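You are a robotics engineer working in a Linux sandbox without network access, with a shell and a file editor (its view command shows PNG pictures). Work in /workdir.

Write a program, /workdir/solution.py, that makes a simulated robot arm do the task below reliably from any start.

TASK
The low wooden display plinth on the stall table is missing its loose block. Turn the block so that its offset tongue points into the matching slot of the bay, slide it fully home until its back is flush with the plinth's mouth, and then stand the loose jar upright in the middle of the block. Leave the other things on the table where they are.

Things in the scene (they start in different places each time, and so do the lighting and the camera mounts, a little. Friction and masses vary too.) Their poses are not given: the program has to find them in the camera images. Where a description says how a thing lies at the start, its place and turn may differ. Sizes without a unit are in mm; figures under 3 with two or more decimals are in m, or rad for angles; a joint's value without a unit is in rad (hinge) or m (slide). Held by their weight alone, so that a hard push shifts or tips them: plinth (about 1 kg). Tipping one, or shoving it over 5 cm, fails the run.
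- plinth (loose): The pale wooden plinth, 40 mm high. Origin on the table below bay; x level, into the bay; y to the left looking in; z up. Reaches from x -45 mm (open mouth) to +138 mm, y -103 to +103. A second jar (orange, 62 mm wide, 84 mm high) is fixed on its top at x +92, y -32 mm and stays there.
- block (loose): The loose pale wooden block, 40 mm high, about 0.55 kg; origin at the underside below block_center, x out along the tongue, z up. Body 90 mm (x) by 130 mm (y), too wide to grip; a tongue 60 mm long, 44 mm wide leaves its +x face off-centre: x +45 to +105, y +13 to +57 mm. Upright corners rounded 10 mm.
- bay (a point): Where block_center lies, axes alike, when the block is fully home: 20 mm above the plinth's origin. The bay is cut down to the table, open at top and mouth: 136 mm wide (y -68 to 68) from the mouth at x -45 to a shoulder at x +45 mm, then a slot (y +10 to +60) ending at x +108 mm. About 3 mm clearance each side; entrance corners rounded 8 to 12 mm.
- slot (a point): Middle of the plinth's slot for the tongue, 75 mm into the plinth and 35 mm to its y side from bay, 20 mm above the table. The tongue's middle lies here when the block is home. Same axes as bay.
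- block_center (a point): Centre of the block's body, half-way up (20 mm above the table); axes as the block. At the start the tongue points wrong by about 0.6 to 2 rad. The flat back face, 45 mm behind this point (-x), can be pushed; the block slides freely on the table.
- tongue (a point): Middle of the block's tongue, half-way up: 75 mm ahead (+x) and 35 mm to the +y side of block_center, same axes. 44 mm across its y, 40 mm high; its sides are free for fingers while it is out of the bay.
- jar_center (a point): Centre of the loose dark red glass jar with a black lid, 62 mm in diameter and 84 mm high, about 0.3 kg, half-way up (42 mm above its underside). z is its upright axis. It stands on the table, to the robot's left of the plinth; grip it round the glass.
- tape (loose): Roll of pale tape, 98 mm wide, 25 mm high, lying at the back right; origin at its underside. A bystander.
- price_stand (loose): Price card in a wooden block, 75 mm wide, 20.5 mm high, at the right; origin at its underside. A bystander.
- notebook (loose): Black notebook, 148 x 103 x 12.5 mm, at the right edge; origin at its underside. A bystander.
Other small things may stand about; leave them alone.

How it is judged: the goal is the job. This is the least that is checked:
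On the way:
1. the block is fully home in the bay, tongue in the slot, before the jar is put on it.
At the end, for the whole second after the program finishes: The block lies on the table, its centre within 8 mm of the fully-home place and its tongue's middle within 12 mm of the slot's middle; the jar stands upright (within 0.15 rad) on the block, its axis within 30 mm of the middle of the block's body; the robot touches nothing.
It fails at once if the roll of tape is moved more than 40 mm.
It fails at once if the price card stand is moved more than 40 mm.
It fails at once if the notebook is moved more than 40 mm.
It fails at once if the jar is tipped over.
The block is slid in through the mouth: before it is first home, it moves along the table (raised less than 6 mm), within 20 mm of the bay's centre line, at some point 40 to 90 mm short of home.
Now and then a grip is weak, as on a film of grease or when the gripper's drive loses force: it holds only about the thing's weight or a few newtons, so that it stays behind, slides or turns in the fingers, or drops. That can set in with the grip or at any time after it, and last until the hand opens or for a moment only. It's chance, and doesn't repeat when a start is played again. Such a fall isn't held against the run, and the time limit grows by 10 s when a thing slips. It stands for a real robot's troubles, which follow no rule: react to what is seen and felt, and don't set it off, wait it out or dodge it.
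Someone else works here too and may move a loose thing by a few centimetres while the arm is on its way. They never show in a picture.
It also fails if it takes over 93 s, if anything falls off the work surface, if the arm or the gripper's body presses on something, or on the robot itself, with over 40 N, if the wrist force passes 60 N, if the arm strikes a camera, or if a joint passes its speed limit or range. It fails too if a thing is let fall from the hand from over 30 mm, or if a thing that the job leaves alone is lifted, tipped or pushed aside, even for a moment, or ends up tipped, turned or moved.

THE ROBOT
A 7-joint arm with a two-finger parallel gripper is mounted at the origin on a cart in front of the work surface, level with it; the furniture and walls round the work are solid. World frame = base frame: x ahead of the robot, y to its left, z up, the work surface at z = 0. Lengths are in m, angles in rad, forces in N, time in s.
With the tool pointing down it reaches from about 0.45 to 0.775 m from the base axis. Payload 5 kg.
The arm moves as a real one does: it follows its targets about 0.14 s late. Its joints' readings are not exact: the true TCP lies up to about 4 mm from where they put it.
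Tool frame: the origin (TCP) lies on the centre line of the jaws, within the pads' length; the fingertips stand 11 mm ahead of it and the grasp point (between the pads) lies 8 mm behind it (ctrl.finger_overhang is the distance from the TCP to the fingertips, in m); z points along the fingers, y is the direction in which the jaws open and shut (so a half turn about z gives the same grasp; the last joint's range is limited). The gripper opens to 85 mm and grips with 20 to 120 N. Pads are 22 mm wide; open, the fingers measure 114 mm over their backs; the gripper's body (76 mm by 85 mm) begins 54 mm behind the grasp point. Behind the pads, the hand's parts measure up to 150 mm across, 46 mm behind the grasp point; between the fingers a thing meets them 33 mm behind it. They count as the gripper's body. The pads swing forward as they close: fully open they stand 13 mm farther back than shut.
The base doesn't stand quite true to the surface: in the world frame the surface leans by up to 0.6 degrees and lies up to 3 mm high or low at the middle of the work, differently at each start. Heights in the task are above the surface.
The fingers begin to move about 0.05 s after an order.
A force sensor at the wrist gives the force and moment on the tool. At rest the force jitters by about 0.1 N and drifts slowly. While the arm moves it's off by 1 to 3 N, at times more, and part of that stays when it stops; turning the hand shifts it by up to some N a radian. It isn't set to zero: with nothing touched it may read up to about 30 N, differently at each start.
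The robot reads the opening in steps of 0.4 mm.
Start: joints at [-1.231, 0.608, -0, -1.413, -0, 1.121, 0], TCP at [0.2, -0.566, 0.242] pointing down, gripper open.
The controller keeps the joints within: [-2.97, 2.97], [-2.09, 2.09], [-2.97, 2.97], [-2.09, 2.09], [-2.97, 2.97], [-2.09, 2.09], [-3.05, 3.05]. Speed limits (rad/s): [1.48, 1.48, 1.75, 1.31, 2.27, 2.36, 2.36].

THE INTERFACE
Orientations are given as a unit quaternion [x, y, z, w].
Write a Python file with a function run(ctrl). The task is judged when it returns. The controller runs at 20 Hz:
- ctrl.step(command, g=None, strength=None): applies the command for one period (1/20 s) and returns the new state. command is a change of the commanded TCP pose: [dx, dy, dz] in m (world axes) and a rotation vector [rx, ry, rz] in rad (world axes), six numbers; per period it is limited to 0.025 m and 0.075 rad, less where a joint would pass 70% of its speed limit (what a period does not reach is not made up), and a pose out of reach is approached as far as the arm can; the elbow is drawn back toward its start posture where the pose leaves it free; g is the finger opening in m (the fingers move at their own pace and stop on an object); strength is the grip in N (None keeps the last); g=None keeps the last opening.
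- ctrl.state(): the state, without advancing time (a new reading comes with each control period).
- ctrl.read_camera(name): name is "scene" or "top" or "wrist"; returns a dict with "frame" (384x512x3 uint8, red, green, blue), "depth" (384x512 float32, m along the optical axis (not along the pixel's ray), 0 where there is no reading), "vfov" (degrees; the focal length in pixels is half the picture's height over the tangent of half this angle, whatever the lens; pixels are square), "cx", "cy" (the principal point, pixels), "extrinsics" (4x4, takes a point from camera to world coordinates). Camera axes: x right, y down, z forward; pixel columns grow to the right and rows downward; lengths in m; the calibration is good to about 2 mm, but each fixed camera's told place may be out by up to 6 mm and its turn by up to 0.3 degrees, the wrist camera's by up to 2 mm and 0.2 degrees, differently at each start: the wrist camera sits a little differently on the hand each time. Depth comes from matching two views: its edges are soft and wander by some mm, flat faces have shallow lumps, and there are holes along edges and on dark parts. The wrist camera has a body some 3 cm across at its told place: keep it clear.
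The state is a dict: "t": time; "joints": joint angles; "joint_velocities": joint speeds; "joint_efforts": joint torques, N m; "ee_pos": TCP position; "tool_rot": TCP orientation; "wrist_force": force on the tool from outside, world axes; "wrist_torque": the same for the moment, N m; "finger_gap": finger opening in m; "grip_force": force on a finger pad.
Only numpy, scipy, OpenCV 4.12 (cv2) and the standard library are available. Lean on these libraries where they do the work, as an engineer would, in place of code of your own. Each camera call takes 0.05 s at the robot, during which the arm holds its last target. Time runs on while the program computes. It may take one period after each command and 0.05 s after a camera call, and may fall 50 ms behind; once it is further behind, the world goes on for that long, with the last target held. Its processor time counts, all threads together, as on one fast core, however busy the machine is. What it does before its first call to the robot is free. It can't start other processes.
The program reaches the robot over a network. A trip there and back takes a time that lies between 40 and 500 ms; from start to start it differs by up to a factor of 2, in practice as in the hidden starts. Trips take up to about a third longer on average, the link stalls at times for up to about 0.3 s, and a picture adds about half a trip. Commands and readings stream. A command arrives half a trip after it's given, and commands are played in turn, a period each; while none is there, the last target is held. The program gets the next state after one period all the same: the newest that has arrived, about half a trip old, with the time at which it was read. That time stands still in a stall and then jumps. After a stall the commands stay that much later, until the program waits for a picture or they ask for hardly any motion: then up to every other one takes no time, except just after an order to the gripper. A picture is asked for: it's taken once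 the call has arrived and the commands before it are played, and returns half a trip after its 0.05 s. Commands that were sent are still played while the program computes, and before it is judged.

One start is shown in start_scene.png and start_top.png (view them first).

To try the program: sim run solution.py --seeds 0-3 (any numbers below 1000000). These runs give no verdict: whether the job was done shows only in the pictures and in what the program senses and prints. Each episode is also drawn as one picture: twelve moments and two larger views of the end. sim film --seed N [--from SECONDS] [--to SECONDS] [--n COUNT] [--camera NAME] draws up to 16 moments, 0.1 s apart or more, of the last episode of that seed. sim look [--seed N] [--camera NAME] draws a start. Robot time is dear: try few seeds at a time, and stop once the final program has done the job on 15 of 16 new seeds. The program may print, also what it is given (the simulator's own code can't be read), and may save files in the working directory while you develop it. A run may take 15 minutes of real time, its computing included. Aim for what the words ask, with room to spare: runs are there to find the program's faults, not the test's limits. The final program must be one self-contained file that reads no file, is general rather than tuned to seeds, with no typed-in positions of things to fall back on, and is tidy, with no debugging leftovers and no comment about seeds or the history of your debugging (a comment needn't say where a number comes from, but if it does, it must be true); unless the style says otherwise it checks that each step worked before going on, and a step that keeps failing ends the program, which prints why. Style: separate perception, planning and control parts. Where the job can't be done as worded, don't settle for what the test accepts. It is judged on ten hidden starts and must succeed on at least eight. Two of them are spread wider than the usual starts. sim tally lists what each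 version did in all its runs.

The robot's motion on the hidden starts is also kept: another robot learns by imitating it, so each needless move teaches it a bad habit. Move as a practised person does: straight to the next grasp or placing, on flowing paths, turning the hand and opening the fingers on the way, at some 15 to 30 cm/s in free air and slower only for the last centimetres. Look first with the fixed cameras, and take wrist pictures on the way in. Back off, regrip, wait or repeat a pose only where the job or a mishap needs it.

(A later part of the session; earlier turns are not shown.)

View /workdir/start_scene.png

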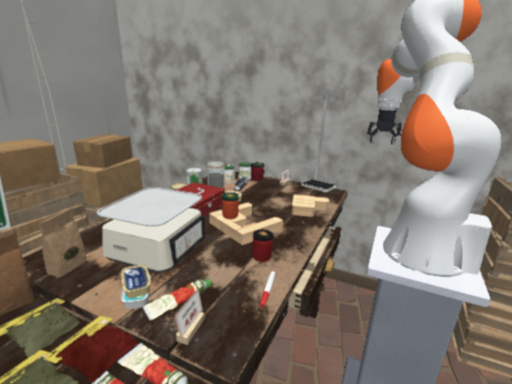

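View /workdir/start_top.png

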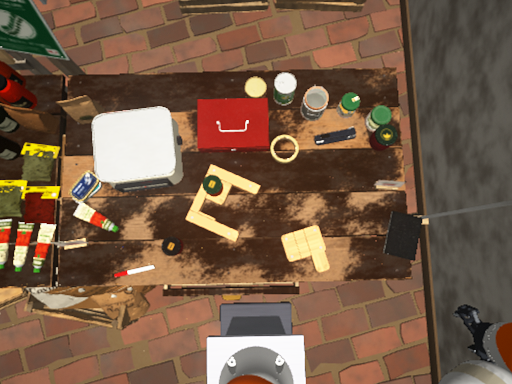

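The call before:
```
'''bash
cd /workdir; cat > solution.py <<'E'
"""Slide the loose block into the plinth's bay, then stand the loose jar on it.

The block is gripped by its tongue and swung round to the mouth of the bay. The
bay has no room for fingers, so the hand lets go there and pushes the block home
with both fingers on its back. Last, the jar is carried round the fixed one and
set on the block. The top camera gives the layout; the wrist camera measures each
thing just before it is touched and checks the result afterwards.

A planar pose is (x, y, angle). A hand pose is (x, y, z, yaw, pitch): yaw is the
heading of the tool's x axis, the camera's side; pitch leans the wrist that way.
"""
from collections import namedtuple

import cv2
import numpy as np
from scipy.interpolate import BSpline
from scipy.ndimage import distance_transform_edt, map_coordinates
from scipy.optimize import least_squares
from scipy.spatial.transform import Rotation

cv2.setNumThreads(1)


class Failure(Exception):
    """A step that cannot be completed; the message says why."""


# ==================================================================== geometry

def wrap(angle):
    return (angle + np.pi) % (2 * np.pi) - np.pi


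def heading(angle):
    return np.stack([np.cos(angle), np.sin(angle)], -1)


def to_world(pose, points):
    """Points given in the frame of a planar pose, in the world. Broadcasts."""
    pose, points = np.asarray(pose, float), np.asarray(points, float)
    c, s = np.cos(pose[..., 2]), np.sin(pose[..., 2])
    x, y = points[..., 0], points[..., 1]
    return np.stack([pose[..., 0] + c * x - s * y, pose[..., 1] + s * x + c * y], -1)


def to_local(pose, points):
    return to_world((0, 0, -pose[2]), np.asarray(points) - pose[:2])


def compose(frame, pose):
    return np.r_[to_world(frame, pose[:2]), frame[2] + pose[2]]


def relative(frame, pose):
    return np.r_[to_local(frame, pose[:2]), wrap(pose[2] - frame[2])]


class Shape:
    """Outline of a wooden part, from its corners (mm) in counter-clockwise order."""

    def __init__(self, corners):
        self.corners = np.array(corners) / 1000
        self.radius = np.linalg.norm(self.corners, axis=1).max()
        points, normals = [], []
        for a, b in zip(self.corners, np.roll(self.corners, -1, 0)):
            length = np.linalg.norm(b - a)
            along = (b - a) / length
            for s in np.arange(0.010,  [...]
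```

View /tmp/a.png

```text
0 [0.4583 0.0171 1.5634] [ 0.4972 -0.3292  0.3286] [0.452 0.392 0.   ] (0, 0, np.float64(1.2348445916828226)) [0.055 0.166 0.048] 0.0
1 [ 0.5738 -0.0097  1.1949] [ 0.5961 -0.2071  5.6203] [0.47  0.432 0.   ] (0, 0, np.float64(1.8577661246732955)) [0.028 0.159 0.047] 0.0
2 [0.4889 0.0569 2.0251] [ 0.5843 -0.1194  5.3725] [0.5824 0.3512 0.    ] (0, 0, np.float64(2.935810609000251)) [0.015 0.159 0.045] 0.0
3 [0.5495 0.1194 1.7757] [ 0.4421 -0.1652  4.181 ] [0.7093 0.228  0.    ] (1, 0, np.float64(-2.4053760897789687)) [0.016 0.163 0.062] 0.0027972223957618628
4 [0.4658 0.0717 1.2919] [ 0.5664 -0.3054  5.9588] [0.5427 0.3853 0.    ] (0, 0.12, np.float64(1.6163653682738417)) [0.015 0.157 0.292] 0.00809760456012857
5 [0.53   0.0279 1.2721] [ 0.5411 -0.2955  5.9729] [0.806 0.136 0.   ] (0, 0, np.float64(1.5823334950794532)) [0.016 0.154 0.044] 0.0
6 [0.6037 0.0326 1.4913] [ 0.4756 -0.2238  3.9052] [0.546 0.328 0.   ] (1, 0, np.float64(-2.413903239173554)) [0.015 0.15  0.055] 0.0020065899103446977
7 [0.587  0.081  1.2953] [ 0.5754 -0.3861  0.9424] [0.5113 0.3667 0.    ] (0, 0, np.float64(0.35287975382514647)) [0.011 0.152 0.05 ] 0.0
[0.4889 0.0569 2.0251] [ 0.5843 -0.1194  5.3725] [0.5824 0.3512 0.    ]
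[ 0.0033 -0.0073] (True, False) [0. 0. 0.] [ 0.0027 -0.0067  0.0095] [-0.0052  0.0014  0.0051] [0.017 0.018 0.038]
[ 0.0037 -0.0073] (True, False) [0. 0. 0.] [ 0.0028 -0.0068  0.0102] [-0.0051  0.0013  0.005 ] [0.024 0.018 0.037]
top [0.4889 0.0569 2.0258]
[ 0.0033 -0.0118] (True, False) [0. 0. 0.] [ 0.003  -0.0111  0.0083] [-0.0052 -0.001   0.0046] [0.021 0.017 0.037]
[ 0.0013 -0.0097] (True, False) [0. 0. 0.] [ 0.0023 -0.0095  0.0055] [-0.008  -0.0004  0.0062] [0.013 0.017 0.042]
[ 0.0013 -0.0103] (True, True) [ 0.0006 -0.0104  0.0143] [ 0.0028 -0.0099  0.0063] [-0.0089 -0.0004  0.0066] [0.021 0.018 0.042]
[ 0.0023 -0.0103] (False, True) [ 0.0046 -0.0099  0.0109] [0. 0. 0.] [-0.0103  0.0016  0.0067] [0.014 0.017 0.063]
[0.5849 0.346  0.    ] [0.5834 0.3464 0.    ]
[0.0285 0.0305 0.0321] 0.08410264132391576
[[-1.231   0.6082 -1.4136  0.      1.1198 -0.    ]
 [-0.6129  0.6817 -1.5062 -0.      0.9538  0.2804]
 [-0.3538  0.8713 -1.2594 -0.      1.0109  0.2791]
 [-0.3184  0.8225 -1.3541  0.      0.965  -2.0013]
 [-0.2337  0.7322 -1.5279 -0.0001  0.8817 -1.9983]
 [-0.0458  0.6856 -1.5602 -0.0001  0.896  -1.2456]
 [ 0.4577  0.6226 -1.5103  0.0001  1.0087 -0.7427]] [[-1.231   0.6078  0.     -1.4132  0.      1.1206 -0.    ]
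 [-0.6813  0.6833  0.1013 -1.506  -0.0782  0.9564  0.3358]
 [-0.4046  0.8724  0.0882 -1.2593 -0.0796  1.0133  0.3272]
 [-0.5704  0.8621  0.4185 -1.3539 -0.3745  1.0035 -1.7634]
 [-0.3416  0.7374  0.1594 -1.5278 -0.1382  0.8877 -1.9002]
 [-0.0508  0.6851  0.0073 -1.56   -0.006   0.8968 -1.2413]
 [ 0.4284  0.6224  0.0429 -1.51   -0.0294  1.0097 -0.7215]]
```

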